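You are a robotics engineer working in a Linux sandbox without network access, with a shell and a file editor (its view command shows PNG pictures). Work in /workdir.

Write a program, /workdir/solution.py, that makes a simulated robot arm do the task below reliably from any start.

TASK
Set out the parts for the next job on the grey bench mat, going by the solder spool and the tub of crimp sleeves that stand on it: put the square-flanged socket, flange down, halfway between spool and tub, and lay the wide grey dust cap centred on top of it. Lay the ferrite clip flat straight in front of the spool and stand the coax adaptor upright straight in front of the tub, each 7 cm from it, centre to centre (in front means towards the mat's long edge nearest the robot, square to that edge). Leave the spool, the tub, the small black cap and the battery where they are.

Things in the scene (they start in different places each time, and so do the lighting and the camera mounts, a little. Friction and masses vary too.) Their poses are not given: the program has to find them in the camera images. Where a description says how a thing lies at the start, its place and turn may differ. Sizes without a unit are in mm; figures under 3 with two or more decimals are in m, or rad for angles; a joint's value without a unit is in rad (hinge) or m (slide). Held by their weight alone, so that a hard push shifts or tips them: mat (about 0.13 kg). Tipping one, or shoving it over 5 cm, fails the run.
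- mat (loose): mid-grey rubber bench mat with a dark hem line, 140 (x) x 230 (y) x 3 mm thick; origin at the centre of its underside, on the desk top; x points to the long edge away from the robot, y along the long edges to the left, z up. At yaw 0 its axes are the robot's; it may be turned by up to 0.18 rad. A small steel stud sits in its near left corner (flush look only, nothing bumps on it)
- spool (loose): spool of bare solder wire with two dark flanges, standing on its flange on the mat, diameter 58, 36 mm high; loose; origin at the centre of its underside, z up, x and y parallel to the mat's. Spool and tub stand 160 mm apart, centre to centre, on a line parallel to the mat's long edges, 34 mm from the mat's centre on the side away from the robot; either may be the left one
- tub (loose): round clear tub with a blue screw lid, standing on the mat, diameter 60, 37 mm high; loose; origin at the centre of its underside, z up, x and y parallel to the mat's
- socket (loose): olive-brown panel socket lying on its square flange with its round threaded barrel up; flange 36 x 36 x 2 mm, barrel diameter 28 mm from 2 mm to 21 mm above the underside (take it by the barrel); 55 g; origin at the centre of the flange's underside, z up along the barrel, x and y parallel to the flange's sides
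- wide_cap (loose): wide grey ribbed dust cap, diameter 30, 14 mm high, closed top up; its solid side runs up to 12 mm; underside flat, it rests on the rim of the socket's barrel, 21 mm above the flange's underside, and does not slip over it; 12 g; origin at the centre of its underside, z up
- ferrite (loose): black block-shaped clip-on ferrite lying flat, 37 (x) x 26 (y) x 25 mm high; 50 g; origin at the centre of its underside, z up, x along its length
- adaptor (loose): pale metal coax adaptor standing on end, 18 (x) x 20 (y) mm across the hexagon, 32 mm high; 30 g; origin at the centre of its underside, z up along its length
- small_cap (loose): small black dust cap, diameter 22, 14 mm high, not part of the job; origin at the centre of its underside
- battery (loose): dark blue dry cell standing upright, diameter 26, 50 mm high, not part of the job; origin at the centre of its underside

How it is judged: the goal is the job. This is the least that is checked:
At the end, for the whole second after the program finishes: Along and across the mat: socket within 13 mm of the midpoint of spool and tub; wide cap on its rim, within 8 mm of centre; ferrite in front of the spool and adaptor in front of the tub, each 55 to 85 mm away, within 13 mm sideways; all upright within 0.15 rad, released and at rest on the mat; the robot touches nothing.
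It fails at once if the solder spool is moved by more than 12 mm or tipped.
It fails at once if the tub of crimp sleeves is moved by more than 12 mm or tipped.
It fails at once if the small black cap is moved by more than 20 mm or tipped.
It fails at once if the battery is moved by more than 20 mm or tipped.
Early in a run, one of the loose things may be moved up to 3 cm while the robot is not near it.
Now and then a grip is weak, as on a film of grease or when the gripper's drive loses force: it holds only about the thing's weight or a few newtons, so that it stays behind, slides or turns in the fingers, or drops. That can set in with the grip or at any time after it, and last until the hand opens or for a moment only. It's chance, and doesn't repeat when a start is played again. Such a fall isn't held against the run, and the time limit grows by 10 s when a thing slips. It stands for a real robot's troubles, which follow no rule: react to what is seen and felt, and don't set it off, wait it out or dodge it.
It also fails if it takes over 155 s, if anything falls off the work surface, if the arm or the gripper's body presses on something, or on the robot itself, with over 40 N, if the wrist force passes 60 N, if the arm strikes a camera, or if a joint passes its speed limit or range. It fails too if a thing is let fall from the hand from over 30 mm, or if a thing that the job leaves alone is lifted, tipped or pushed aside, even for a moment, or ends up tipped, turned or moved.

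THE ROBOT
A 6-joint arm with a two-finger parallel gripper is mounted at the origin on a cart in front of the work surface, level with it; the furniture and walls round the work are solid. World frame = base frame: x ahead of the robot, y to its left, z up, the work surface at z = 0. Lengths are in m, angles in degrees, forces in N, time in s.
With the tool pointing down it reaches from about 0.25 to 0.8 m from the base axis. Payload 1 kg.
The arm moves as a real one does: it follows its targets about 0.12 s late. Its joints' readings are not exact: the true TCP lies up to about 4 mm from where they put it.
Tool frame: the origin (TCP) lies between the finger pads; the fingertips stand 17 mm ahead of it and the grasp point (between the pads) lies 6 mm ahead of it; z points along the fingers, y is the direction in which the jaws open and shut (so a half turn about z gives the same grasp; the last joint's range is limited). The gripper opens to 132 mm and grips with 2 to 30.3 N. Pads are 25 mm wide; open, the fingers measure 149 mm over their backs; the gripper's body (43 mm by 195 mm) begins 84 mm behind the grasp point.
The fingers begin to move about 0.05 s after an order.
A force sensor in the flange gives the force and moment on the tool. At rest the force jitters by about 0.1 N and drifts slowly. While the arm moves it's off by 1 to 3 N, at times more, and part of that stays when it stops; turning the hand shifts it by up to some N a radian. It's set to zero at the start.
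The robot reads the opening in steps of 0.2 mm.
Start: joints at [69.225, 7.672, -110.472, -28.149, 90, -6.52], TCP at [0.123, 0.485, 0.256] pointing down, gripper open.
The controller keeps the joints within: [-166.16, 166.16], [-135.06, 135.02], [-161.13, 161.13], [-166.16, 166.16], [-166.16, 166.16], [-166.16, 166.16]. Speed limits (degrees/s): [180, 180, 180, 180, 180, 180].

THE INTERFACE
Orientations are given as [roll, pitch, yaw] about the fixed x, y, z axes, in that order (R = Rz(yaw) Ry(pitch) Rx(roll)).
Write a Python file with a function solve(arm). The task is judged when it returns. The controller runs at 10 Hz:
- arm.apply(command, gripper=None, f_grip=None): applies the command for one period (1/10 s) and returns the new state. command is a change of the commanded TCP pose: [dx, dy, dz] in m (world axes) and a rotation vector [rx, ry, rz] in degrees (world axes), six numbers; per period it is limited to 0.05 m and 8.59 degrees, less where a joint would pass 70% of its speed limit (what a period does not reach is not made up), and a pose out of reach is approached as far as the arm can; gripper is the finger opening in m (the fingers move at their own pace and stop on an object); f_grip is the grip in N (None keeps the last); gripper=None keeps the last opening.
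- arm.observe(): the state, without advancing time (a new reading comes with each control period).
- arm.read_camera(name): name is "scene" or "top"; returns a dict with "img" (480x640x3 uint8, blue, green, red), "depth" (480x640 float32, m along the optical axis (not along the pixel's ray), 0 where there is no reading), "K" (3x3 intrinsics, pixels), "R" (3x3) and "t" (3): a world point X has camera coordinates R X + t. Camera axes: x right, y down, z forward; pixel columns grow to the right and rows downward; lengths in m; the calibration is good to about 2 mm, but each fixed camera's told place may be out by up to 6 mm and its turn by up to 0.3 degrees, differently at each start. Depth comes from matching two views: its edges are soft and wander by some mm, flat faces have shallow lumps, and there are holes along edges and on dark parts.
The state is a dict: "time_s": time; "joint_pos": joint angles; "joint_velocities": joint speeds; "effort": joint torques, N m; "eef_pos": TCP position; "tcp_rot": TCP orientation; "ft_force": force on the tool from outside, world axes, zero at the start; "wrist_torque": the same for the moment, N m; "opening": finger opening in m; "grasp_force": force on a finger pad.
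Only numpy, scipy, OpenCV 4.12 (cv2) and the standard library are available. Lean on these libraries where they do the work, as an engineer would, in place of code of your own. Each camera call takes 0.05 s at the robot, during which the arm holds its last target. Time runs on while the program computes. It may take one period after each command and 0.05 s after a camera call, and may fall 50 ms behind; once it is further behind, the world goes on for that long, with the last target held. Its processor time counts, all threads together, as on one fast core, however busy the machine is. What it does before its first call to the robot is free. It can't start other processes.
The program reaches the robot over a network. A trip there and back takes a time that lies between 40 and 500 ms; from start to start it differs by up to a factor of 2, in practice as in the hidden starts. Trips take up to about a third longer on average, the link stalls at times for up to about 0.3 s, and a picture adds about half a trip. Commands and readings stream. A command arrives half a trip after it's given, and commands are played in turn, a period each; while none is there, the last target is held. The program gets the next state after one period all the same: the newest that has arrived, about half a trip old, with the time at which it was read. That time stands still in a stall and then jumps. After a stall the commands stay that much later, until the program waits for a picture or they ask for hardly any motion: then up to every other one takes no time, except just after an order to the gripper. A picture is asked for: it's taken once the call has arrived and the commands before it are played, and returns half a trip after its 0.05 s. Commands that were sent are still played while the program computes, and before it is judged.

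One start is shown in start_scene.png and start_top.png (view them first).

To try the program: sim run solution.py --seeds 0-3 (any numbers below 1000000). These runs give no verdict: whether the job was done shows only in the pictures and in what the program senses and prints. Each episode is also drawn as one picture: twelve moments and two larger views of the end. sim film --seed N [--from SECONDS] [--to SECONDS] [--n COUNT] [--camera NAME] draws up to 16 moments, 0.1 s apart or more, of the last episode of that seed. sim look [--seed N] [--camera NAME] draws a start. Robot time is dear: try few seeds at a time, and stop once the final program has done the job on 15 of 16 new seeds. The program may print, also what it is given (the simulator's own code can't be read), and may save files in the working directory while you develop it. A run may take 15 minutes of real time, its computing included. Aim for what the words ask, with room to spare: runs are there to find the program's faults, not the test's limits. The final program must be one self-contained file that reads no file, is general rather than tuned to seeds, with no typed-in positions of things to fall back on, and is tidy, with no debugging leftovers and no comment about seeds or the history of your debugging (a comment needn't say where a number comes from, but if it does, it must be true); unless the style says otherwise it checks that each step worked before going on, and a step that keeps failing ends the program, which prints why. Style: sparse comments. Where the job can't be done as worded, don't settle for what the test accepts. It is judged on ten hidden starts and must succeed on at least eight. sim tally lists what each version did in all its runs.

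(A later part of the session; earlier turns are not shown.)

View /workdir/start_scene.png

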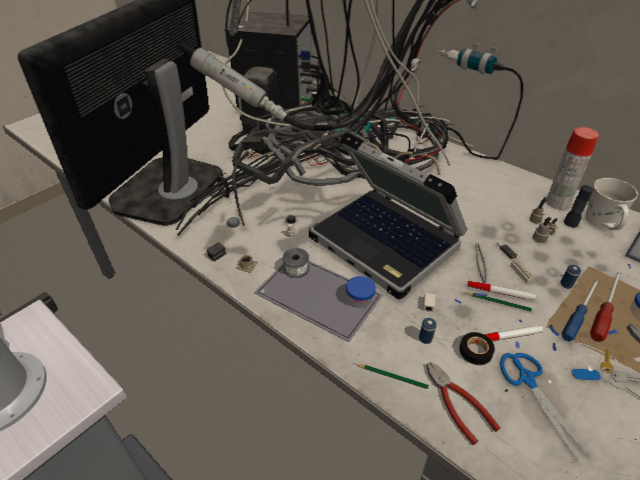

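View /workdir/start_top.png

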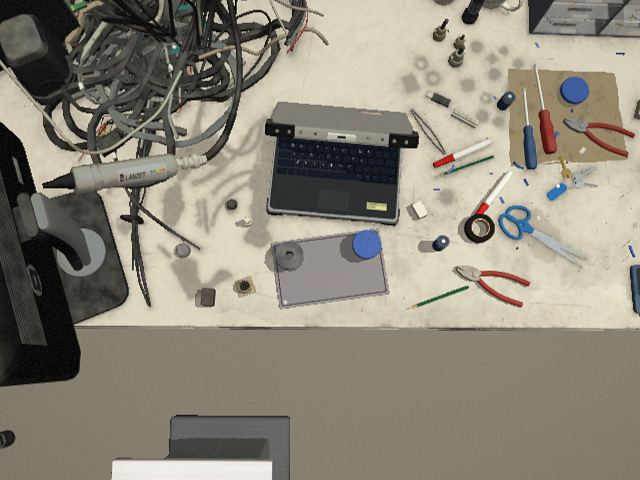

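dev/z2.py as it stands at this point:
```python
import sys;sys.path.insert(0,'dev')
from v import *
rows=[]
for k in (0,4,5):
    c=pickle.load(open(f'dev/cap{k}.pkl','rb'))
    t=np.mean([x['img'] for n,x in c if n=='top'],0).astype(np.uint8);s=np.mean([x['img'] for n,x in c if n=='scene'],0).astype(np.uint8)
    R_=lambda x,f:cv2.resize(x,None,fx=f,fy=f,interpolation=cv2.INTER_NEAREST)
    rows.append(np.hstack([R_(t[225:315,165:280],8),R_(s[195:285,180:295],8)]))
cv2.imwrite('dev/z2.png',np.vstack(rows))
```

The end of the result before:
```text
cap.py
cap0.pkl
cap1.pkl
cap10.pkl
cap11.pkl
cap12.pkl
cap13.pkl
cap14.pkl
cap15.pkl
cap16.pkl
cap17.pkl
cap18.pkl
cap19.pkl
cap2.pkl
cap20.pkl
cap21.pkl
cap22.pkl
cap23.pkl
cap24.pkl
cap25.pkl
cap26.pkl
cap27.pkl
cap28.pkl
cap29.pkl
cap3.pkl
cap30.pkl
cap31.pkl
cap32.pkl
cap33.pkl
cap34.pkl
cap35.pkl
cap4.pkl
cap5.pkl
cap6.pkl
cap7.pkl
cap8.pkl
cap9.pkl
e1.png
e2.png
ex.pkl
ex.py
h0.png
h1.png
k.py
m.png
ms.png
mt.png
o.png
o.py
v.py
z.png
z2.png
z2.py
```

```bash
cd /workdir; cat > dev/vision.py <<'E'
"""Sets out socket, dust cap, ferrite and adaptor on the bench mat. Units: m, rad, N, s."""
from collections import namedtuple

import cv2
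import numpy as np
from scipy import ndimage, optimize
from scipy.sparse import csgraph
from scipy.spatial.transform import Rotation

cv2.setNumThreads(1)

MAT_TOP = 0.003
SOCKET_RIM = 0.021
# Stretch of desk in front of the robot that is searched: (x, y) of two corners.
BENCH = np.array([[0.39, -0.54], [0.71, 0.18]])


class Failure(Exception):
    pass


def heading(angle):
    return np.array([np.cos(angle), np.sin(angle)])


def wrap(angle, period=2 * np.pi):
    return (angle + period / 2) % period - period / 2


def turn(yaw, pitch=0.0):
    return Rotation.from_euler("ZY", [yaw, pitch]).as_matrix()


# ---------------------------------------------------------------- shapes

# A solid is an upright prism. Its colours are (log brightness, log red/blue) relative to the desk.
Solid = namedtuple("Solid", "outline z0 z1 top side")
# period: yaw after which it looks the same (0 if round); bump: height that the soft depth shows.
Shape = namedtuple("Shape", "solids period radius height bump lying", defaults=[False])
Pose = namedtuple("Pose", "xy yaw score shape")


def disc(diameter, corners=20):
    return diameter / 2 * heading(np.arange(corners) * 2 * np.pi / corners).T


def rect(x, y):
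    return np.array([[x, y], [-x, y], [-x, -y], [x, -y]]) / 2


BLACK = (-1.15, -0.05), (-1.7, -0.05)
GREY = (-0.5, -0.2), (-1.2, -0.15)
OLIVE = (-0.2, 0.3), (-0.8, 0.35)
STEEL = (0.1, -0.05), (-0.5, 0.0)
SOCKET = [Solid(rect(0.036, 0.036), 0, 0.002, *OLIVE), Solid(disc(0.028), 0.002, 0.013, (-0.5, 0.3), OLIVE[1]),
          Solid(disc(0.023), 0.013, 0.021, (-0.6, 0.3), OLIVE[1]),
          Solid(disc(0.020), 0.021, 0.021, (-1.4, 0.2), OLIVE[1])]
ADAPTOR = [Solid(disc(0.019), 0, 0.016, *STEEL), Solid(disc(0.0125), 0.016, 0.032, *STEEL)]
SHAPES = {
    "tub": Shape([Solid(disc(0.057), 0, 0.028, (-0.8, -0.1), (-0.8, -0.1)),
                  Solid(disc(0.060), 0.028, 0.037, (-0.75, -1.1), (-1.4, -1.2))], 0, 0.030, 0.037, 0.036),
    "spool": Shape([Solid(disc(0.058), 0, 0.003, (-0.8, -0.15), (-1.3, -0.1)),
                    Solid(disc(0.050), 0.003, 0.033, (-0.7, -0.1), (-0.7, -0.1)),
                    Solid(disc(0.058), 0.033, 0.036, (-0.7, -0.15), (-1.3, -0.1)),
                    Solid(disc(0.016), 0.036, 0.036, (-1.4, -0.1), (-1.4, -0.1))], 0, 0.029, 0.036, 0.030),
    "socket": Shape(SOCKET, np.pi / 2, 0.025, 0.021, 0.017),
    "ferrite": Shape([Solid(rect(0.037, 0.026), 0, 0.025, *BLACK)], np.pi, 0.023, 0.025, 0.022),
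    "wide_cap": Shape([Solid(disc(0.030), 0, 0.012, (-0.75, -0.2), GREY[1]),
                       Solid(disc(0.026), 0.012, 0.014, GREY[0], (-0.75, -0.2))], 0, 0.015, 0.014, 0.011),
    "small_cap": Shape([Solid(disc(0.022), 0, 0.013, *BLACK)], 0, 0.011, 0.014, 0.008),
    "battery": Shape([Solid(disc(0.026), 0, 0.050, (-0.9, -0.6), (-1.7, -0.8)),
                      Solid(disc(0.008), 0.050, 0.050, *STEEL)], 0, 0.013, 0.050, 0.038),
    "adaptor": Shape(ADAPTOR, 0, 0.010, 0.032, 0.017),
}
MAT = Shape([Solid(rect(0.140, 0.230), 0, MAT_TOP, (-0.4, -0.2), (-0.7, -0.2)),
             Solid(rect(0.132, 0.222), MAT_TOP, MAT_TOP, (-0.9, -0.2), (-0.9, -0.2)),
             Solid(rect(0.128, 0.218), MAT_TOP, MAT_TOP, (-0.4, -0.2), (-0.4, -0.2))], np.pi, 0.135, MAT_TOP, 0)


# ---------------------------------------------------------------- vision

class Camera:
    def __init__(self, frame):
        self.K, self.R = frame["K"], frame["R"]
        self.centre = -self.R.T @ frame["t"]
        v, u = np.indices(frame["depth"].shape)
        self.rays = (np.dstack([u, v, np.ones_like(u)]) @ np.linalg.inv(self.K).T).astype(np.float32)

    def cloud(self, depth):
        return cv2.transform(self.rays * depth[..., None], np.c_[self.R.T, self.centre])

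    def move(self, R, shift):
        """Applies X -> R X + shift to all that this camera reports."""
        self.R, self.centre = self.R @ R.T, R @ self.centre + shift

    def level(self, depth):
        """Puts the desk, as this camera sees it, at z = 0."""
        p = self.cloud(depth)[::3, ::3].reshape(-1, 3).astype(float)
        p = p[(abs(p[:, 2]) < 0.02) & np.all((p[:, :2] > BENCH[0] - [0, 0.2]) & (p[:, :2] < BENCH[1] + [0.3, 0]), 1)]
        A, flat = np.c_[p[:, :2], np.ones(len(p))], abs(p[:, 2] - np.median(p[:, 2])) < 0.008
        for limit in (0.006, 0.004, 0.003, 0.003):
            plane = np.linalg.lstsq(A[flat], p[flat, 2], rcond=None)[0]
            flat = abs(A @ plane - p[:, 2]) < limit
        pivot = np.r_[BENCH.mean(0), 0]
        R = Rotation.from_rotvec([-plane[1], plane[0], 0]).as_matrix()
        self.move(R, pivot - R @ (pivot + [0, 0, plane @ [*pivot[:2], 1]]))

    def plan(self, image, origin, size, res, z):
        """The image as seen on the level z: rows run along x and columns along y, from origin."""
        grid = np.array([[0, res, origin[0]], [res, 0, origin[1]], [0, 0, z]]) - np.outer(self.centre, [0, 0, 1])
        return cv2.warpPerspective(image, self.K @ self.R @ grid, (int(size[1]), int(size[0])),
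                                   flags=cv2.INTER_LINEAR | cv2.WARP_INVERSE_MAP, borderMode=cv2.BORDER_REPLICATE)

    def draw(self, shape, xy, yaw, base, ground, res):
        """The shape as plan() would show it at its mid height: brightness, tint and coverage."""
        eye = self.centre - [*xy, base]
        level = shape.height / 2
        lean = np.hypot(*eye[:2]) / eye[2]
        half = int((shape.radius + lean * level + 0.004) / res)
        canvas = np.full((6 * half + 3, 6 * half + 3, 3), (*ground, 0), np.float32)
        R = turn(yaw, np.pi / 2 if shape.lying else 0)
        origin = R @ [0, 0, -shape.solids[-1].z1 / 2] + [0, 0, level] if shape.lying else np.zeros(3)

        def pixels(outline, z):
            p = np.c_[outline, np.full(len(outline), z)] @ R.T + origin - eye
            flat = eye[:2] + p[:, :2] * (level - eye[2]) / p[:, 2:]
            return np.rint((flat[:, ::-1] / res * 3 + 3 * half + 1) * 16).astype(np.int32)

        for solid in shape.solids:
            low, high = pixels(solid.outline, solid.z0), pixels(solid.outline, solid.z1)
            cv2.fillConvexPoly(canvas, cv2.convexHull(np.r_[low, high]), (*solid.side, 1), shift=4)
            if shape.lying:
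                strip = solid.outline[solid.outline[:, 0] < 0.7 * solid.outline[:, 0].min()]
                high = cv2.convexHull(np.r_[pixels(strip, solid.z0), pixels(strip, solid.z1)])
            cv2.fillConvexPoly(canvas, high, (*solid.top, 1), shift=4)
        canvas = cv2.resize(canvas, (2 * half + 1,) * 2, interpolation=cv2.INTER_AREA)
        return cv2.GaussianBlur(canvas, (0, 0), 0.0009 / res)


def gradients(colour, res):
    """Brightness and tint gradients per 2 mm, and their joint length."""
    g = np.dstack([cv2.Sobel(colour, cv2.CV_32F, dx, 1 - dx, scale=0.00025 / res) for dx in (0, 1)])
    return g, np.sqrt(np.einsum("ijk,ijk->ij", g, g))[..., None]


def edges(colour, res):
    g, length = gradients(colour, res)
    return g / np.sqrt(length ** 2 + np.float32(0.08 ** 2))


class Shot:
    """The mean of some frames from one camera."""

    def __init__(self, camera, frames):
        self.camera = camera
        depths = np.array([f["depth"] for f in frames])
        self.depth = depths.sum(0) / np.maximum((depths > 0).sum(0), 1).astype(np.float32)
        self.image = np.mean([f["img"] for f in frames], 0, dtype=np.float32)
        self.update()

    def update(self):
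        self.points = self.camera.cloud(self.depth)
        valid = (self.depth > 0).astype(np.float32)
        z = np.clip(self.points[..., 2], -0.05, 0.08)
        self.height = cv2.GaussianBlur(z * valid, (0, 0), 1.3) / (cv2.GaussianBlur(valid, (0, 0), 1.3) + 1e-4)
        p = self.points[::4, ::4]
        desk = (abs(p[..., 2]) < 0.004) & np.all((p[..., :2] > BENCH[0]) & (p[..., :2] < BENCH[1]), 2)
        samples = self.image[::4, ::4][desk]
        low, high = np.percentile(samples.sum(1), [45, 85])
        white = samples[(samples.sum(1) >= low) & (samples.sum(1) <= high)].mean(0)
        log = np.log(self.image / white + 0.03) - np.float32(np.log(1.03))
        self.colour = np.dstack([log.mean(2), log[..., 2] - log[..., 0]])


def register(top, scene):
    """Shifts and turns the scene camera until both cameras agree on the marks on the desk."""
    res = 0.002
    size = (BENCH[1] - BENCH[0]) / res
    for blur in (2.5, 1.2):
        tones, flat = [], True
        for shot in (top, scene):
            tone = shot.camera.plan(shot.colour, BENCH[0], size, res, 0.0005)[..., 0]
            height = shot.camera.plan(shot.height, BENCH[0], size, res, 0)
            flat = flat & (abs(height) < 0.008) & (tone > -0.9)
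            tones.append(cv2.GaussianBlur(tone, (0, 0), blur) - cv2.GaussianBlur(tone, (0, 0), 3 * blur))
        mask = ndimage.binary_erosion(flat, iterations=7).astype(np.uint8)
        warp = cv2.findTransformECC(tones[0], tones[1], np.eye(2, 3, dtype=np.float32), cv2.MOTION_EUCLIDEAN,
                                    (cv2.TERM_CRITERIA_COUNT | cv2.TERM_CRITERIA_EPS, 40, 1e-4), mask, 1)[1]
        back = cv2.invertAffineTransform(warp).astype(float)
        R = turn(np.arctan2(back[0, 1], back[0, 0]))
        scene.camera.move(R, np.r_[back[::-1, 2] * res + BENCH[0] - R[:2, :2] @ BENCH[0], 0])
    scene.update()


def match(shots, shape, centre, reach, yaws, base, res):
    """How well the shape's edges fit both pictures, for each yaw and each place within reach of centre."""
    n = int(reach / res)
    total = np.zeros((len(yaws), 2 * n + 1, 2 * n + 1), np.float32)
    for shot in shots:
        ground = np.median(shot.camera.plan(shot.colour, centre - 0.04, (16, 16), 0.005, base), (0, 1))
        ground = np.clip(ground, (-0.5, -0.25), (0, 0.1)) * (base > 0)
        seen = None
        for layer, yaw in zip(total, yaws):
            g, length = gradients(shot.camera.draw(shape, centre, yaw, base, ground, res)[..., :2].copy(), res)
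            g /= length + np.float32(0.15)
            if seen is None:
                half = n + len(g) // 2
                seen = edges(shot.camera.plan(shot.colour, centre - half * res, (2 * half + 1,) * 2, res,
                                              base + shape.height / 2), res)
            layer += cv2.matchTemplate(seen, g, cv2.TM_CCORR) / np.linalg.norm(g, axis=2).sum()
    return total / len(shots), centre - n * res


def likeness(shots, shape, xy, yaw, base):
    """Agreement in colour and in height, each from 0 to 1."""
    res, colour, bump = 0.0015, [], []
    for shot in shots:
        drawn = shot.camera.draw(shape, xy, yaw, base, (0, 0), res)
        seen = shot.camera.plan(shot.colour, xy - len(drawn) // 2 * res, drawn.shape, res, base + shape.height / 2)
        error = (seen - drawn[..., :2])[drawn[..., 2] > 0.9] / (0.35, 0.18)
        colour.append(np.exp(-0.5 * (error ** 2).sum(1)).mean())
        bump.append(shot.camera.plan(shot.height, xy - 0.004, (3, 3), 0.004, base + 0.8 * shape.height).mean() - base)
    return np.mean(colour), np.mean(bump)


def refine(shots, shape, xy, yaw, base, reach=0.005):
    yaws = yaw + np.radians(np.arange(-12, 13, 4) if shape.period else [0])
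    fit, origin = match(shots, shape, xy, reach, yaws, base, 0.001)
    k, *cell = np.unravel_index(fit.argmax(), fit.shape)
    xy = origin + 0.001 * np.array(cell)
    colour, bump = likeness(shots, shape, xy, yaws[k], base)
    return Pose(xy, yaws[k], (fit.max(), colour, bump), shape)


def search(shots, shape, centres, reach, base_at, count=4):
    """The best few poses of a shape within reach of any of the centres."""
    res, peaks = 0.002, []
    yaws = np.arange(0, shape.period or 0.1, np.pi / 10)
    for centre in centres:
        fit, origin = match(shots, shape, centre, reach, yaws, base_at(centre), res)
        best = fit.max(0)
        bump = np.mean([s.camera.plan(s.height, origin, best.shape, res, 0.8 * shape.height) for s in shots], 0)
        best *= np.clip(np.minimum(bump / (0.6 * shape.bump), (shape.height + 0.035 - bump) / 0.015), 0, 1)
        for cell in np.argwhere((best == ndimage.maximum_filter(best, 9)) & (best > 0.1)):
            peaks.append((best[tuple(cell)], origin + res * cell, yaws[fit[:, cell[0], cell[1]].argmax()]))
    poses = []
    for _, xy, yaw in sorted(peaks, key=lambda peak: -peak[0]):
        if len(poses) < count and all(np.linalg.norm(xy - pose.xy) > 0.012 for pose in poses):
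            poses.append(refine(shots, shape, xy, yaw, base_at(xy)))
    return poses
E
cat > dev/t1.py <<'E'
import sys,time,pickle;sys.path.insert(0,'dev')
from vision import *
def load(k):
    c=pickle.load(open(f'dev/cap{k}.pkl','rb'));shots=[]
    for n in ('top','scene'):
        fr=[x for m,x in c if m==n];cam=Camera(fr[0]);s=Shot(cam,fr);cam.level(s.depth);s.update();shots.append(s)
    c0=shots[1].camera.centre.copy();register(*shots)
    return shots,shots[1].camera.centre-c0
if __name__=="__main__":
  centres=[np.array([x,y]) for x in (.47,.63) for y in np.arange(-.45,.18,.18)]
  res={}
  for k in range(36):
    t=time.process_time();shots,d=load(k);t1=time.process_time()
    r={n:search(shots,s,centres,.09,lambda xy:MAT_TOP*(n in('tub','spool'))) for n,s in SHAPES.items()}
    res[k]=r
    print(k,np.round(d*1000,1),round(t1-t,2),round(time.process_time()-t1,2))
    for n,ps in r.items():
      if n not in('tub','battery','spool') or k<4:
        ps.sort(key=lambda p:-p.score[0]-p.score[1])
        print(f'   {n:9s}',' | '.join(f'{p.xy[0]:.3f} {p.xy[1]:6.3f} e{p.score[0]:.2f} c{p.score[1]:.2f} h{p.score[2]*1000:2.0f}' for p in ps[:2]))
  pickle.dump(res,open('dev/res.pkl','wb'))
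E
OMP_NUM_THREADS=1 python dev/t1.py
```

```text
0 [ 5.   0.7 -0. ] 0.34 2.92
   tub       0.578 -0.222 e0.70 c0.40 h37 | 0.549 -0.382 e0.24 c0.10 h29
   spool     0.549 -0.380 e0.55 c0.84 h28 | 0.530 -0.396 e0.15 c0.61 h23
   socket    0.575 -0.052 e0.63 c0.57 h13 | 0.500  0.064 e0.23 c0.14 h17
   ferrite   0.492  0.058 e0.73 c0.48 h20 | 0.646 -0.401 e0.46 c0.49 h32
   wide_cap  0.487 -0.042 e0.71 c0.69 h10 | 0.586 -0.519 e0.45 c0.40 h32
   small_cap 0.646 -0.085 e0.74 c0.59 h 8 | 0.575  0.128 e0.42 c0.50 h20
   battery   0.583 -0.514 e0.74 c0.28 h42 | 0.637  0.103 e0.25 c0.03 h22
   adaptor   0.471  0.105 e0.28 c0.52 h13 | 0.657 -0.155 e0.28 c0.35 h25
1 [-6.4  8.9  0. ] 0.32 3.18
   tub       0.546 -0.176 e0.73 c0.58 h37 | 0.572 -0.333 e0.26 c0.09 h27
   spool     0.571 -0.333 e0.62 c0.85 h27 | 0.695  0.130 e0.15 c0.37 h45
   socket    0.470 -0.070 e0.63 c0.70 h15 | 0.544  0.024 e0.28 c0.14 h20
   ferrite   0.539  0.016 e0.73 c0.63 h24 | 0.637 -0.392 e0.47 c0.43 h33
   wide_cap  0.560 -0.084 e0.72 c0.74 h13 | 0.544  0.021 e0.46 c0.34 h22
   small_cap 0.641 -0.088 e0.73 c0.73 h 8 | 0.474 -0.068 e0.53 c0.32 h15
   battery   0.584 -0.459 e0.74 c0.46 h38 | 0.532  0.010 e0.32 c0.01 h20
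   adaptor   0.450  0.037 e0.56 c0.89 h15 | 0.556 -0.085 e0.29 c0.54 h10
2 [ 4.8 -3.1 -0. ] 0.45 3.24
   tub       0.583 -0.207 e0.71 c0.57 h36 | 0.560 -0.367 e0.25 c0.08 h25
   spool     0.560 -0.366 e0.56 c0.84 h25 | 0.560 -0.388 e0.15 c0.59 h29
   socket    0.458  0.050 e0.61 c0.62 h15 | 0.547  0.090 e0.21 c0.14 h18
   ferrite   0.545  0.098 e0.58 c0.66 h21 | 0.646 -0.399 e0.47 c0.44 h30
   wide_cap  0.473 -0.012 e0.70 c0.72 h 9 | 0.605 -0.457 e0.44 c0.22 h30
   small_cap 0.682 -0.027 e0.79 c0.70 h 3 | 0.591 -0.118 e0.44 c0.37 h 5
   battery   0.602 -0.454 e0.74 c0.48 h38 | 0.637  0.105 e0.28 c0.03 h19
   adaptor   0.596 -0.107 e0.45 c0.77 h14 | 0.657 -0.153 e0.30 c0.28 h26
3 [-4.2 -7.7  0. ] 0.45 3.22
   tub       0.564 -0.193 e0.79 c0.55 h37 | 0.570 -0.353 e0.37 c0.09 h26
   spool     0.569 -0.353 e0.61 c0.82 h27 | 0.551 -0.368 e0.15 c0.55 h24
   socket    0.532  0.098 e0.50 c0.66 h18 | 0.468  0.161 e0.23 c0.18 h15
   ferrite   0.573 -0.050 e0.76 c0.65 h22 | 0.642 -0.405 e0.48 c0.46 h33
   wide_cap  0.486  0.009 e0.73 c0.76 h11 | 0.573 -0.469 e0.48 c0.21 h32
   small_cap 0.632 -0.094 e0.74 c0.69 h 4 | 0.567 -0.057 e0.37 c0.62 h20
   battery   0.570 -0.467 e0.76 c0.45 h40 | 0.565 -0.055 e0.30 c0.01 h19
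   adaptor   0.484 -0.060 e0.58 c0.87 h15 | 0.652 -0.164 e0.30 c0.29 h25
4 [-7.4  3.5  0. ] 0.3 3.2
   socket    0.483 -0.131 e0.67 c0.67 h14 | 0.549 -0.089 e0.21 c0.16 h20
   ferrite   0.540 -0.091 e0.74 c0.48 h23 | 0.634 -0.399 e0.46 c0.43 h29
   wide_cap  0.487  0.023 e0.72 c0.67 h10 | 0.593 -0.478 e0.50 c0.35 h34
   small_cap 0.678 -0.062 e0.75 c0.63 h 7 | 0.487 -0.130 e0.54 c0.34 h13
   adaptor   0.592 -0.024 e0.62 c0.83 h12 | 0.646 -0.155 e0.26 c0.22 h19
5 [-1.1  4.7  0. ] 0.29 3.23
   socket    0.569 -0.080 e0.66 c0.75 h14 | 0.571 -0.481 e0.23 c0.09 h24
   ferrite   0.489 -0.052 e0.70 c0.59 h22 | 0.641 -0.400 e0.48 c0.25 h30
   wide_cap  0.589 -0.008 e0.63 c0.64 h10 | 0.485 -0.052 e0.37 c0.21 h20
   small_cap 0.637 -0.066 e0.66 c0.64 h 6 | 0.573 -0.077 e0.58 c0.32 h14
   adaptor   0.456  0.043 e0.63 c0.80 h16 | 0.566 -0.083 e0.28 c0.11 h12
6 [-2.8 -5.5  0. ] 0.29 3.23
   socket    0.461 -0.144 e0.66 c0.63 h16 | 0.573 -0.007 e0.23 c0.15 h23
   ferrite   0.567 -0.012 e0.74 c0.47 h24 | 0.643 -0.403 e0.46 c0.57 h30
   wide_cap  0.499  0.098 e0.60 c0.63 h12 | 0.593 -0.476 e0.41 c0.53 h34
   small_cap 0.656 -0.057 e0.77 c0.61 h10 | 0.464 -0.142 e0.56 c0.57 h16
   adaptor   0.578 -0.129 e0.63 c0.85 h18 | 0.464  0.101 e0.28 c0.51 h 9
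7 [ 7.6 -0.1 -0. ] 0.43 3.25
   socket    0.577  0.006 e0.63 c0.61 h17 | 0.481  0.022 e0.24 c0.16 h19
   ferrite   0.472  0.022 e0.75 c0.58 h20 | 0.643 -0.399 e0.45 c0.47 h30
   wide_cap  0.457  0.087 e0.68 c0.72 h12 | 0.602 -0.492 e0.40 c0.25 h34
   small_cap 0.639 -0.056 e0.72 c0.66 h 8 | 0.581  0.011 e0.54 c0.41 h16
   adaptor   0.566 -0.099 e0.64 c0.86 h14 | 0.457  0.082 e0.30 c0.50 h12
8 [-4.2 -0.3  0. ] 0.27 3.17
   socket    0.492 -0.039 e0.59 c0.67 h15 | 0.455  0.100 e0.25 c0.15 h21
   ferrite   0.455  0.097 e0.69 c0.53 h22 | 0.638  0.141 e0.36 c0.45 h38
   wide_cap  0.446 -0.087 e0.66 c0.62 h 9 | 0.609 -0.503 e0.37 c0.36 h30
   small_cap 0.666 -0.097 e0.72 c0.56 h 4 | 0.605 -0.501 e0.54 c0.35 h25
   adaptor   0.576 -0.007 e0.65 c0.80 h14 | 0.653 -0.157 e0.28 c0.22 h27
9 [8.4 0.2 0. ] 0.31 3.17
   socket    0.538 -0.015 e0.65 c0.67 h14 | 0.466  0.024 e0.27 c0.16 h22
   ferrite   0.461  0.017 e0.78 c0.65 h23 | 0.646  0.145 e0.40 c0.41 h37
   wide_cap  0.491 -0.073 e0.73 c0.75 h12 | 0.458  0.015 e0.45 c0.23 h22
   small_cap 0.543 -0.011 e0.55 c0.27 h14 | 0.664 -0.057 e0.40 c0.23 h11
   adaptor   0.669 -0.054 e0.72 c0.70 h17 | 0.486 -0.074 e0.29 c0.50 h 9
10 [-3.  -1.4  0. ] 0.25 3.02
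   socket    0.464 -0.077 e0.64 c0.55 h13 | 0.455  0.101 e0.21 c0.15 h18
   ferrite   0.447  0.097 e0.65 c0.38 h20 | 0.642 -0.398 e0.46 c0.48 h29
   wide_cap  0.544 -0.058 e0.63 c0.59 h10 | 0.569 -0.506 e0.39 c0.46 h32
   small_cap 0.610 -0.063 e0.73 c0.43 h 7 | 0.467 -0.073 e0.57 c0.40 h12
   adaptor   0.529  0.062 e0.51 c0.89 h16 | 0.540 -0.061 e0.27 c0.68 h10
11 [-0.7  0.8  0. ] 0.29 3.17
   socket    0.446  0.032 e0.60 c0.65 h11 | 0.569 -0.079 e0.24 c0.14 h19
   ferrite   0.562 -0.079 e0.70 c0.62 h21 | 0.636 -0.401 e0.45 c0.44 h29
   wide_cap  0.455 -0.082 e0.67 c0.74 h10 | 0.557 -0.077 e0.41 c0.27 h20
   small_cap 0.638 -0.089 e0.73 c0.73 h 9 | 0.570 -0.083 e0.42 c0.69 h16
   adaptor   0.535  0.001 e0.51 c0.82 h13 | 0.461  0.105 e0.30 c0.47 h11
12 [-1.5  7.   0. ] 0.29 3.12
   socket    0.460 -0.110 e0.66 c0.73 h17 | 0.599 -0.039 e0.22 c0.17 h25
   ferrite   0.592 -0.036 e0.73 c0.42 h25 | 0.643 -0.397 e0.47 c0.37 h31
   wide_cap  0.485  0.079 e0.64 c0.60 h 7 | 0.595 -0.037 e0.37 c0.32 h24
   small_cap 0.650 -0.079 e0.72 c0.57 h 7 | 0.596 -0.043 e0.39 c0.52 h22
   adaptor   0.588  0.065 e0.66 c0.84 h11 | 0.655 -0.150 e0.25 c0.33 h24
13 [ 3.8 -0.6  0. ] 0.28 3.06
   socket    0.588 -0.017 e0.62 c0.65 h15 | 0.474  0.167 e0.22 c0.19 h13
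   ferrite   0.485 -0.077 e0.73 c0.54 h23 | 0.642  0.144 e0.37 c0.56 h34
   wide_cap  0.473  0.085 e0.55 c0.73 h10 | 0.551 -0.487 e0.43 c0.38 h34
   small_cap 0.645 -0.072 e0.74 c0.63 h 8 | 0.588 -0.020 e0.52 c0.36 h15
   adaptor   0.575 -0.077 e0.56 c0.89 h18 | 0.657 -0.153 e0.27 c0.31 h25
14 [1.  0.1 0. ] 0.26 3.14
   socket    0.510  0.112 e0.40 c0.54 h17 | 0.466  0.172 e0.23 c0.19 h14
   ferrite   0.547  0.017 e0.66 c0.43 h23 | 0.641 -0.394 e0.45 c0.44 h31
   wide_cap  0.469 -0.015 e0.70 c0.63 h 8 | 0.543  0.017 e0.41 c0.37 h21
   small_cap 0.681 -0.026 e0.72 c0.52 h 8 | 0.605 -0.482 e0.51 c0.25 h31
   adaptor   0.454 -0.066 e0.52 c0.89 h18 | 0.461  0.109 e0.28 c0.53 h12
15 [3.7 6.4 0. ] 0.27 3.14
   socket    0.507 -0.106 e0.65 c0.69 h17 | 0.462  0.046 e0.23 c0.16 h22
   ferrite   0.458  0.040 e0.69 c0.48 h23 | 0.642 -0.396 e0.48 c0.43 h32
   wide_cap  0.445 -0.051 e0.67 c0.65 h11 | 0.455  0.038 e0.43 c0.26 h22
   small_cap 0.669 -0.031 e0.71 c0.56 h 8 | 0.511 -0.103 e0.56 c0.41 h17
   adaptor   0.574 -0.008 e0.61 c0.85 h12 | 0.462  0.105 e0.28 c0.50 h10
16 [-4.4 -8.4  0. ] 0.24 3.14
   socket    0.457  0.091 e0.58 c0.66 h19 | 0.518 -0.055 e0.29 c0.16 h14
   ferrite   0.654 -0.028 e0.77 c0.67 h22 | 0.639 -0.404 e0.49 c0.30 h30
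   wide_cap  0.458 -0.015 e0.68 c0.74 h12 | 0.651 -0.025 e0.43 c0.18 h22
   small_cap 0.662 -0.033 e0.43 c0.67 h21 | 0.521 -0.054 e0.62 c0.12 h14
   adaptor   0.520 -0.055 e0.61 c0.75 h15 | 0.649 -0.165 e0.27 c0.20 h25
17 [-7.9  1.2 -0. ] 0.29 3.25
   socket    0.501 -0.004 e0.58 c0.63 h14 | 0.468 -0.059 e0.26 c0.14 h19
   ferrite   0.464 -0.065 e0.75 c0.54 h20 | 0.632  0.144 e0.36 c0.57 h37
   wide_cap  0.445  0.021 e0.69 c0.73 h11 | 0.467 -0.061 e0.47 c0.37 h21
   small_cap 0.722  0.029 e0.77 c0.68 h10 | 0.504 -0.000 e0.48 c0.41 h14
   adaptor   0.655 -0.056 e0.63 c0.84 h13 | 0.444  0.016 e0.29 c0.56 h10
18 [ 1.2  6.8 -0. ] 0.28 3.03
   socket    0.561  0.079 e0.61 c0.66 h10 | 0.472  0.170 e0.22 c0.17 h13
   ferrite   0.450 -0.025 e0.71 c0.56 h23 | 0.644 -0.395 e0.45 c0.51 h31
   wide_cap  0.454  0.085 e0.68 c0.74 h11 | 0.603 -0.443 e0.45 c0.38 h34
   small_cap 0.658 -0.030 e0.72 c0.63 h 7 | 0.564  0.077 e0.53 c0.29 h11
   adaptor   0.524 -0.009 e0.58 c0.88 h16 | 0.655 -0.462 e0.30 c0.70 h12
19 [8.3 3.5 0. ] 0.29 3.34
   socket    0.518 -0.130 e0.64 c0.68 h16 | 0.472  0.173 e0.21 c0.15 h15
   ferrite   0.546  0.103 e0.60 c0.58 h22 | 0.641  0.151 e0.35 c0.57 h35
   wide_cap  0.458  0.075 e0.67 c0.72 h10 | 0.544  0.101 e0.49 c0.33 h19
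   small_cap 0.632 -0.059 e0.75 c0.63 h 9 | 0.544  0.096 e0.37 c0.60 h16
   adaptor   0.443 -0.050 e0.55 c0.92 h16 | 0.658 -0.460 e0.28 c0.64 h16
20 [-2.9 -5.7 -0. ] 0.28 3.21
   socket    0.552 -0.095 e0.46 c0.60 h16 | 0.465  0.158 e0.23 c0.18 h13
   ferrite   0.457  0.025 e0.62 c0.48 h22 | 0.639 -0.406 e0.46 c0.49 h29
   wide_cap  0.454 -0.090 e0.61 c0.63 h12 | 0.591 -0.480 e0.38 c0.46 h33
   small_cap 0.635 -0.091 e0.75 c0.72 h 8 | 0.557 -0.093 e0.39 c0.28 h15
   adaptor   0.460  0.099 e0.26 c0.65 h 9 | 0.649 -0.166 e0.28 c0.31 h25
21 [0.6 3.  0. ] 0.28 3.22
   socket    0.571  0.040 e0.57 c0.60 h13 | 0.563 -0.077 e0.22 c0.14 h21
   ferrite   0.553 -0.077 e0.75 c0.48 h23 | 0.647 -0.396 e0.48 c0.45 h33
   wide_cap  0.474  0.046 e0.73 c0.72 h10 | 0.549 -0.076 e0.41 c0.35 h22
   small_cap 0.618 -0.100 e0.80 c0.63 h 6 | 0.461 -0.051 e0.59 c0.08 h13
   adaptor   0.461 -0.053 e0.56 c0.87 h14 | 0.659 -0.149 e0.28 c0.26 h24
22 [ 3.3 -3.6  0. ] 0.29 3.21
   socket    0.531  0.072 e0.64 c0.67 h14 | 0.586  0.027 e0.25 c0.17 h21
   ferrite   0.578  0.019 e0.70 c0.50 h22 | 0.637  0.140 e0.33 c0.47 h36
   wide_cap  0.488 -0.068 e0.70 c0.66 h12 | 0.564 -0.449 e0.47 c0.41 h33
   small_cap 0.640 -0.092 e0.76 c0.55 h 4 | 0.530  0.071 e0.54 c0.30 h14
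   adaptor   0.440 -0.004 e0.63 c0.80 h17 | 0.486 -0.072 e0.29 c0.55 h10
23 [-1.  -2.9 -0. ] 0.28 3.29
   socket    0.481  0.029 e0.60 c0.59 h12 | 0.473 -0.062 e0.27 c0.14 h25
   ferrite   0.467 -0.068 e0.70 c0.55 h24 | 0.641 -0.403 e0.45 c0.53 h32
   wide_cap  0.595  0.013 e0.63 c0.64 h13 | 0.565 -0.482 e0.44 c0.36 h27
   small_cap 0.663 -0.046 e0.75 c0.66 h 7 | 0.484  0.035 e0.56 c0.27 h11
   adaptor   0.550 -0.048 e0.51 c0.85 h17 | 0.590  0.009 e0.28 c0.43 h10
24 [-3.6  5.9  0. ] 0.44 3.13
   socket    0.493 -0.129 e0.69 c0.71 h15 | 0.667 -0.045 e0.26 c0.27 h 8
   ferrite   0.457  0.023 e0.83 c0.63 h21 | 0.635 -0.391 e0.48 c0.35 h32
   wide_cap  0.461 -0.059 e0.74 c0.61 h 9 | 0.553 -0.455 e0.46 c0.26 h34
   small_cap 0.671 -0.041 e0.81 c0.61 h 8 | 0.497 -0.127 e0.57 c0.27 h15
   adaptor   0.544 -0.086 e0.56 c0.68 h15 | 0.458 -0.062 e0.30 c0.50 h 9
25 [-4.5 -5.6  0. ] 0.27 3.28
   socket    0.588 -0.023 e0.58 c0.59 h13 | 0.669 -0.088 e0.27 c0.18 h 8
   ferrite   0.439 -0.069 e0.75 c0.57 h21 | 0.638 -0.402 e0.46 c0.45 h29
   wide_cap  0.455  0.012 e0.69 c0.73 h10 | 0.601 -0.484 e0.42 c0.39 h34
   small_cap 0.674 -0.086 e0.78 c0.62 h 8 | 0.593 -0.019 e0.52 c0.38 h12
   adaptor   0.571  0.068 e0.47 c0.82 h13 | 0.647 -0.163 e0.29 c0.30 h25
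26 [-5.4  0.2  0. ] 0.26 3.15
   socket    0.583 -0.044 e0.64 c0.68 h13 | 0.448  0.087 e0.24 c0.14 h23
   ferrite   0.445  0.082 e0.71 c0.64 h23 | 0.635 -0.396 e0.49 c0.46 h31
   wide_cap  0.552  0.104 e0.58 c0.74 h 8 | 0.593 -0.470 e0.52 c0.32 h31
   small_cap 0.650 -0.095 e0.73 c0.68 h 9 | 0.587 -0.040 e0.54 c0.39 h13
   adaptor   0.470 -0.062 e0.54 c0.88 h15 | 0.646 -0.157 e0.28 c0.28 h27
27 [ 6.1 -6.   0. ] 0.28 3.22
   socket    0.500 -0.029 e0.60 c0.70 h13 | 0.629  0.015 e0.30 c0.16 h18
   ferrite   0.623  0.008 e0.74 c0.64 h19 | 0.645 -0.401 e0.46 c0.37 h31
   wide_cap  0.461  0.086 e0.65 c0.71 h12 | 0.621  0.008 e0.50 c0.25 h19
   small_cap 0.659 -0.059 e0.76 c0.73 h 8 | 0.499 -0.031 e0.50 c0.25 h14
   adaptor   0.564 -0.013 e0.61 c0.82 h17 | 0.460  0.080 e0.32 c0.53 h11
28 [5.6 0.6 0. ] 0.25 3.2
   socket    0.597 -0.030 e0.62 c0.59 h14 | 0.456 -0.039 e0.24 c0.16 h21
   ferrite   0.447 -0.039 e0.72 c0.51 h22 | 0.643 -0.393 e0.46 c0.48 h30
   wide_cap  0.604  0.027 e0.62 c0.65 h11 | 0.554 -0.442 e0.41 c0.34 h29
   small_cap 0.650 -0.027 e0.73 c0.59 h 8 | 0.550 -0.438 e0.50 c0.35 h27
   adaptor   0.498  0.049 e0.58 c0.85 h14 | 0.594 -0.032 e0.33 c0.21 h14
29 [-2.5  7.4  0. ] 0.26 3.11
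   socket    0.484 -0.034 e0.59 c0.71 h12 | 0.465  0.167 e0.21 c0.14 h15
   ferrite   0.461  0.029 e0.64 c0.61 h22 | 0.643 -0.392 e0.51 c0.44 h29
   wide_cap  0.645 -0.033 e0.65 c0.71 h 9 | 0.456  0.030 e0.41 c0.29 h21
   small_cap 0.700 -0.067 e0.70 c0.66 h 7 | 0.484 -0.035 e0.52 c0.23 h12
   adaptor   0.571  0.032 e0.53 c0.87 h16 | 0.651 -0.158 e0.25 c0.30 h25
30 [-8.3 -8.7  0. ] 0.26 3.07
   socket    0.622 -0.006 e0.56 c0.63 h11 | 0.558  0.087 e0.22 c0.15 h18
   ferrite   0.550  0.084 e0.64 c0.50 h20 | 0.631  0.139 e0.38 c0.58 h37
   wide_cap  0.435 -0.010 e0.68 c0.67 h12 | 0.546  0.085 e0.39 c0.34 h20
   small_cap 0.662 -0.105 e0.75 c0.70 h 7 | 0.621  0.002 e0.39 c0.30 h 8
   adaptor   0.452  0.048 e0.46 c0.83 h14 | 0.583 -0.126 e0.24 c0.53 h10
31 [5.4 2.  0. ] 0.26 2.94
   socket    0.472 -0.161 e0.63 c0.58 h13 | 0.535  0.005 e0.27 c0.16 h19
   ferrite   0.530 -0.004 e0.73 c0.49 h22 | 0.649 -0.399 e0.44 c0.39 h34
   wide_cap  0.456 -0.065 e0.75 c0.69 h12 | 0.599 -0.496 e0.41 c0.33 h28
   small_cap 0.699 -0.075 e0.78 c0.61 h 7 | 0.594 -0.493 e0.53 c0.40 h22
   adaptor   0.652 -0.045 e0.64 c0.75 h16 | 0.452 -0.067 e0.27 c0.53 h11
32 [ 3.9 10.4  0. ] 0.25 2.98
   socket    0.450 -0.049 e0.68 c0.73 h15 | 0.461 -0.107 e0.19 c0.17 h21
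   ferrite   0.454 -0.110 e0.73 c0.66 h23 | 0.643 -0.390 e0.47 c0.37 h30
   wide_cap  0.563  0.035 e0.70 c0.71 h 6 | 0.449 -0.110 e0.37 c0.20 h22
   small_cap 0.652 -0.045 e0.77 c0.69 h 7 | 0.463 -0.112 e0.40 c0.69 h21
   adaptor   0.500 -0.012 e0.68 c0.82 h14 | 0.653 -0.458 e0.30 c0.62 h13
33 [1.5 2.6 0. ] 0.5 3.13
   socket    0.549  0.034 e0.58 c0.64 h16 | 0.471  0.165 e0.23 c0.14 h13
   ferrite   0.477  0.094 e0.53 c0.49 h27 | 0.642 -0.400 e0.45 c0.46 h32
   wide_cap  0.439 -0.050 e0.73 c0.67 h10 | 0.609 -0.513 e0.36 c0.37 h31
   small_cap 0.670 -0.088 e0.73 c0.62 h 7 | 0.605 -0.509 e0.55 c0.30 h27
   adaptor   0.597 -0.003 e0.54 c0.88 h16 | 0.653 -0.153 e0.27 c0.28 h22
34 [-8.  -8.4 -0. ] 0.24 3.0
   socket    0.454  0.082 e0.57 c0.55 h16 | 0.520  0.003 e0.19 c0.16 h21
   ferrite   0.527 -0.003 e0.76 c0.31 h23 | 0.639 -0.407 e0.43 c0.45 h31
   wide_cap  0.443 -0.108 e0.74 c0.64 h 8 | 0.563 -0.502 e0.41 c0.60 h31
   small_cap 0.662 -0.107 e0.74 c0.50 h 7 | 0.560 -0.498 e0.40 c0.53 h27
   adaptor   0.511 -0.075 e0.60 c0.89 h13 | 0.648 -0.474 e0.26 c0.72 h14
35 [0.5 4.7 0. ] 0.26 3.07
   socket    0.445  0.091 e0.57 c0.59 h13 | 0.633  0.138 e0.19 c0.15 h36
   ferrite   0.523  0.097 e0.57 c0.55 h24 | 0.635  0.143 e0.39 c0.55 h40
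   wide_cap  0.600 -0.038 e0.70 c0.71 h 6 | 0.592 -0.449 e0.43 c0.43 h32
   small_cap 0.666 -0.087 e0.74 c0.59 h 8 | 0.444  0.090 e0.43 c0.35 h13
   adaptor   0.450 -0.003 e0.56 c0.80 h12 | 0.650 -0.158 e0.27 c0.29 h21
```

```bash
cd /workdir; cat > dev/z3.py <<'E'
import sys;sys.path.insert(0,'dev')
from t1 import *
rows=[]
for k in map(int,sys.argv[1:]):
    shots,_=load(k);o=np.array([.41,-.15]);ims=[]
    for s in shots: ims.append(np.clip(s.camera.plan(s.image,o,(480,440),.00075,.016),0,255).astype(np.uint8))
    for s in shots: ims.append(cv2.applyColorMap(np.clip(s.camera.plan(s.height,o,(480,440),.00075,.016)/.05*255,0,255).astype(np.uint8),cv2.COLORMAP_TURBO))
    rows.append(np.hstack([i[::-1,::-1] for i in ims]))
cv2.imwrite('dev/z3.png',np.vstack(rows))
E
python dev/z3.py 0 20 9 16
```

View /workdir/dev/z3.png

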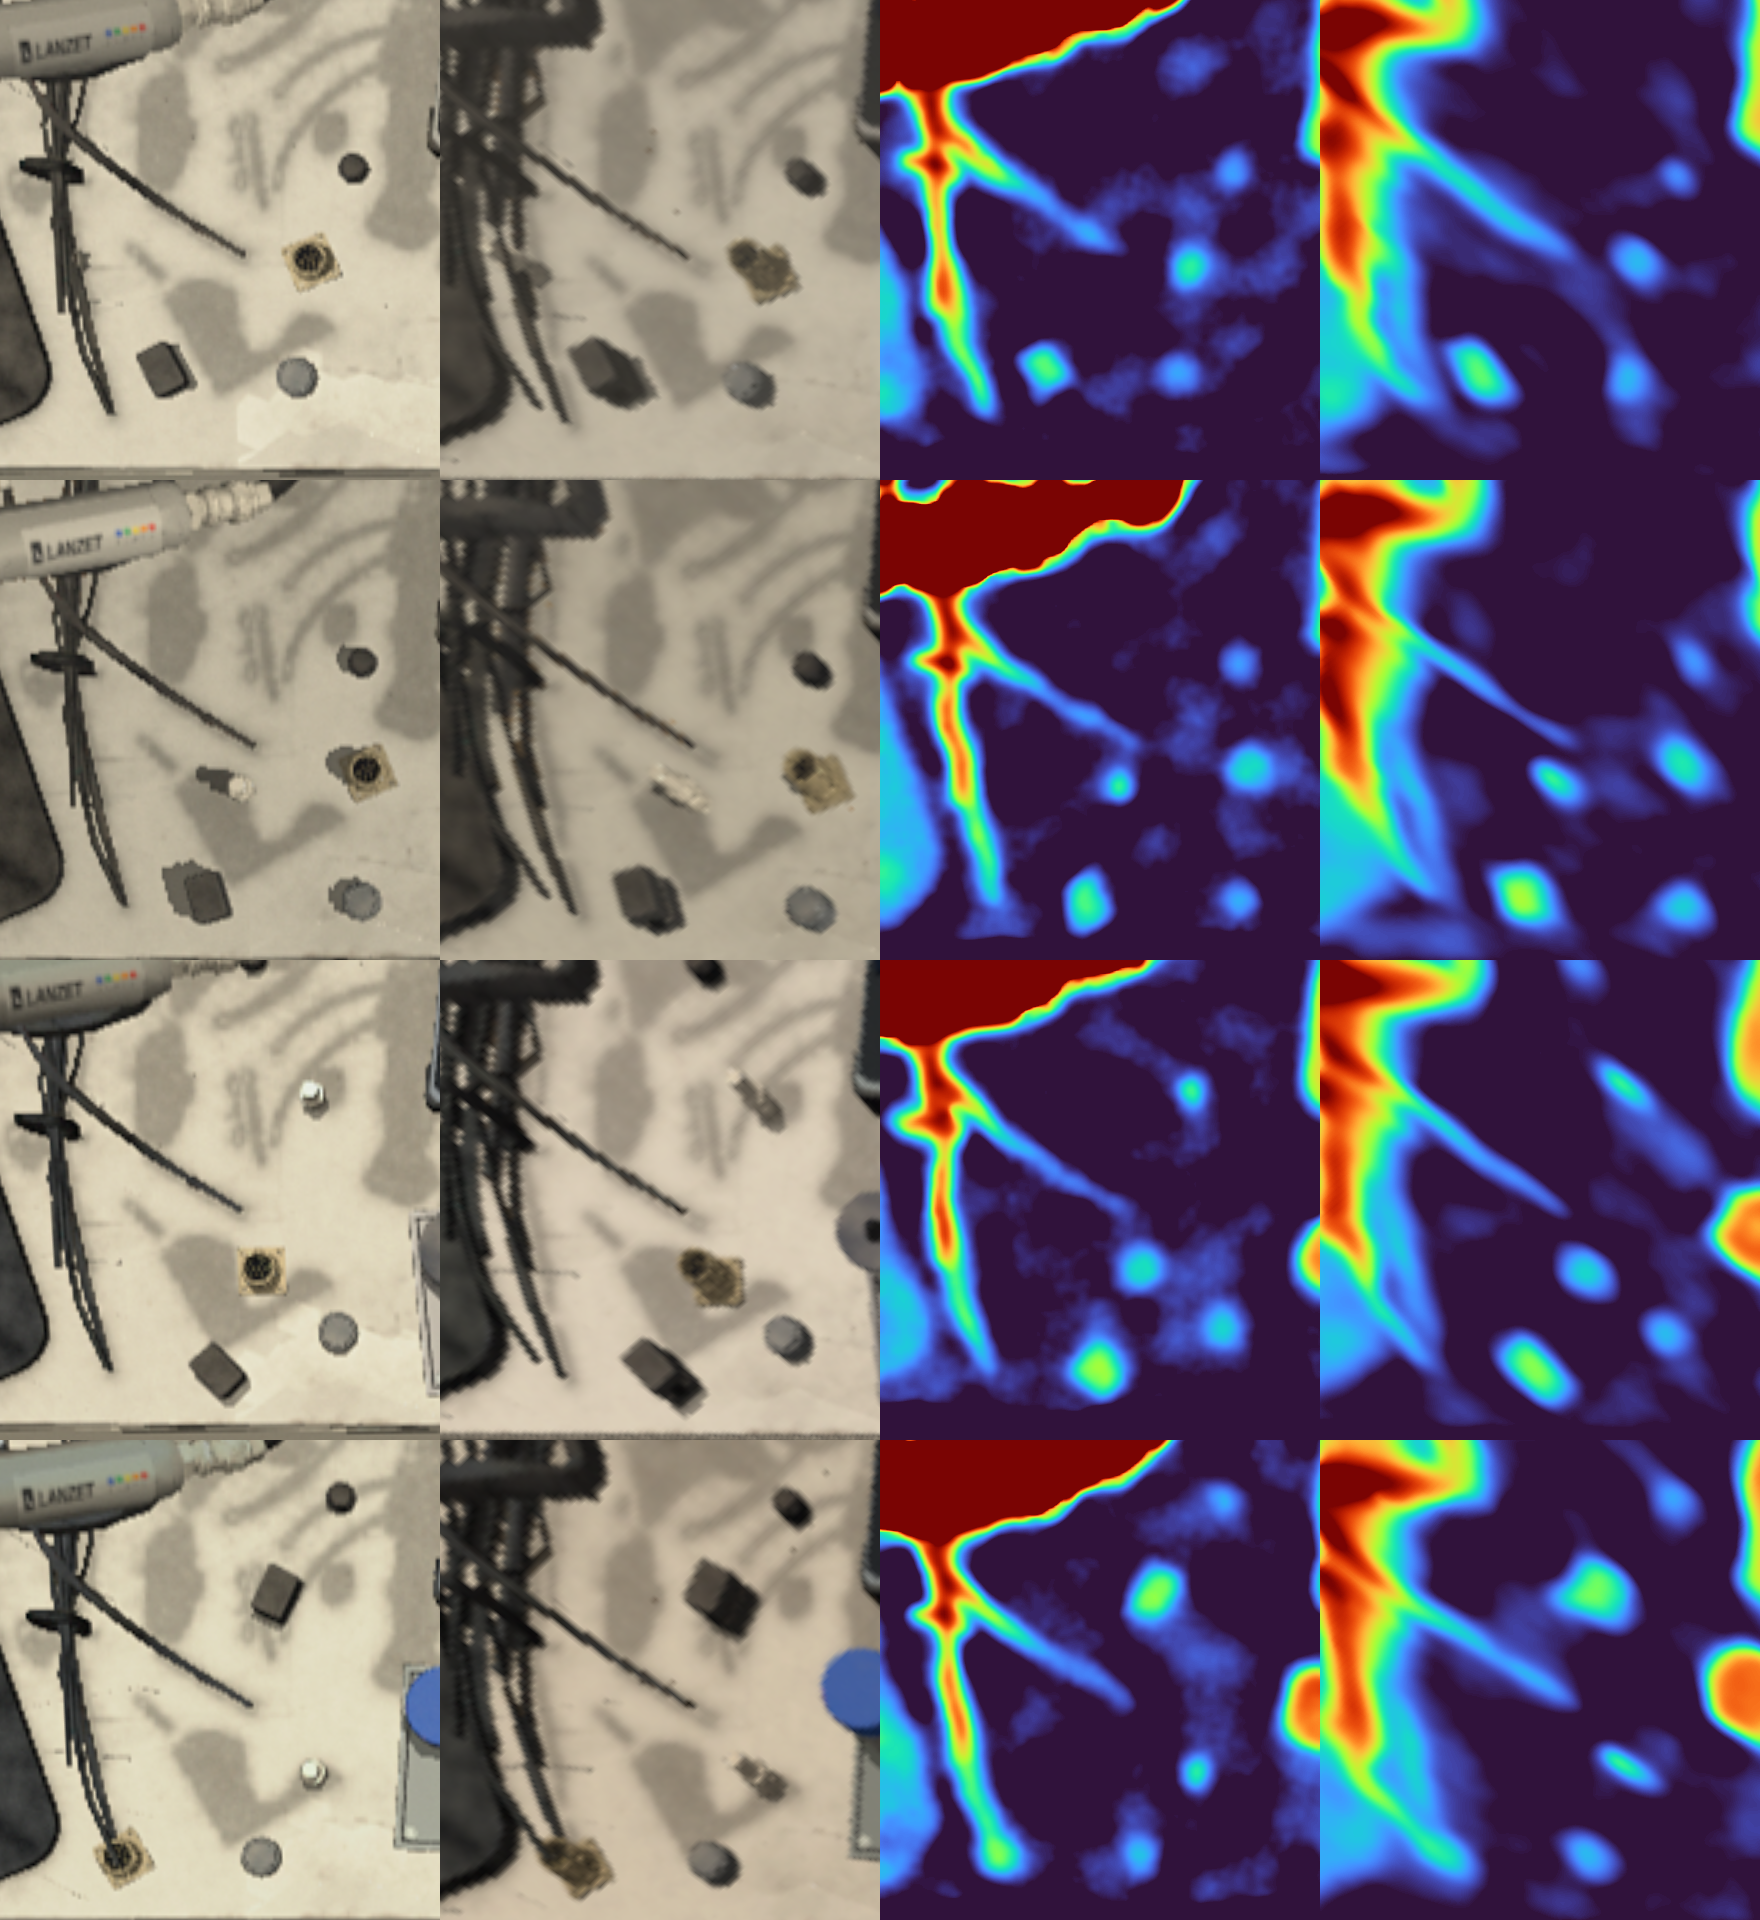

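```bash
cd /workdir; cat > dev/t2.py <<'E'
import sys;sys.path.insert(0,'dev')
from t1 import *
shots,_=load(3);P=[]
for s in shots:
    k=np.ones((5,5),np.uint8);d=s.depth
    ok=(cv2.dilate(d,k)-cv2.erode(d,k)<.04)&(d>0)
    P.append(s.points[ok])
P=np.vstack(P);P=P[P[:,2]>.07]
print('lowest tall point');ys=np.arange(.24,-.2,-.02)
for x in np.arange(.78,.28,-.02):
    print(f'{x:.2f}',' '.join((lambda z:f'{z.min()*100:3.0f}' if len(z)>1 else '  .')(P[(abs(P[:,0]-x)<.01)&(abs(P[:,1]-y)<.01),2]) for y in ys))
print('    ',' '.join(f'{y*100:3.0f}' for y in ys))
E
python dev/t2.py
```

```text
lowest tall point
0.78   .   7   7   8   7   7   .   .   .   .   .   .   .   .   .   .   .   .   .   .  22  19
0.76   .   .   .   7   8   .   .   .   .   .   .   .   .   .   .   .   .   .   .   .  22  22
0.74   .   .   7   .   .   .   .   .   .   .   .   .   .   .   .   .  22   .   .   .   .   .
0.72   .   .   .   .   .   .   .   .   .   .   .   .   .   .   .   .   .   .   .   .   .   .
0.70   .   .   .   .   .   .   .   .   .   .   .   .   .   .  26   .   .   .   .   .   .   .
0.68   .   .   .   .   .   .   .   .   .   .   .  32  29  28  27   .   .   .   .   .   .   .
0.66   .   .   .   .   .   .   .   .  35  34  33  32  30  30   .   .   .   .   .   .   .   .
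0.64   .   .   .   .   .   .  36  36  33  33  33  30  31   .   .   .   .   .   .   .   .   .
0.62  34   .   .   .  37  37  36  34  34  34   .   .   .   .   .   .   .   .   .   .   .   .
0.60  31  33  20  26   .   .   .   .   .   .   .   .   .   .   .   .   .   .   .   .   .   .
0.58  31   8   7  16   .   .   .   .   .   .   .   .   .   .   .   .   .   .   .   .   .   .
0.56  14  10   7  15   .   .   .   .   .   .   .   .   .   .   .   .   .   .   .   .   .   .
0.54   7   7   7  27   .   .   .   .   .   .   .   .   .   .   .   .   .   .   .   .   .   .
0.52  14  25   .   .   .   .   .   .   .   .   .   .   .   .   .   .   .   .   .   .   .   .
0.50  14  16  40   .   .   .   .   .   .   .   .   .   .   .   .   .   .   .   .   .   .   .
0.48  14  14  33   .   .   .   .   .   .   .   .   .   .   .   .   .   .   .   .   .   .   .
0.46  45  14  18   .   .   .   .   .   .   .   .   .   .   .   .   .   .   .   .   .   .   .
0.44   .  14  15  37   .   .   .   .   .   .   .   .   .   .   .   .   .   .   .   .   .   .
0.42   .  14  14  32   .   .   .   .   .   .   .   .   .   .   .   .   .   .   .   .   .   .
0.40   .  45  14  18   .   .   .   .   .   .   .   .   .   .   .   .   .   .   .   .   .   .
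0.38   .   .  14  15  40   .   .   .   .   .   .   .   .   .   .   .   .   .   .   .   .   .
0.36   .   .  44  14  32   .   .   .   .   .   .   .   .   .   .   .   .   .   .   .   .   .
0.34   .   .  13  13  33   .   .   .   .   .   .   .   .   .   .   .   .   .   .   .   .   .
0.32   .   .  13  13   .   .   .   .   .   .   .   .   .   .   .   .   .   .   .   .   .   .
0.30   .   .   .   .   .   .   .   .   .   .   .   .   .   .   .   .   .   .   .   .   .   .
      24  22  20  18  16  14  12  10   8   6   4   2   0  -2  -4  -6  -8 -10 -12 -14 -16 -18
```

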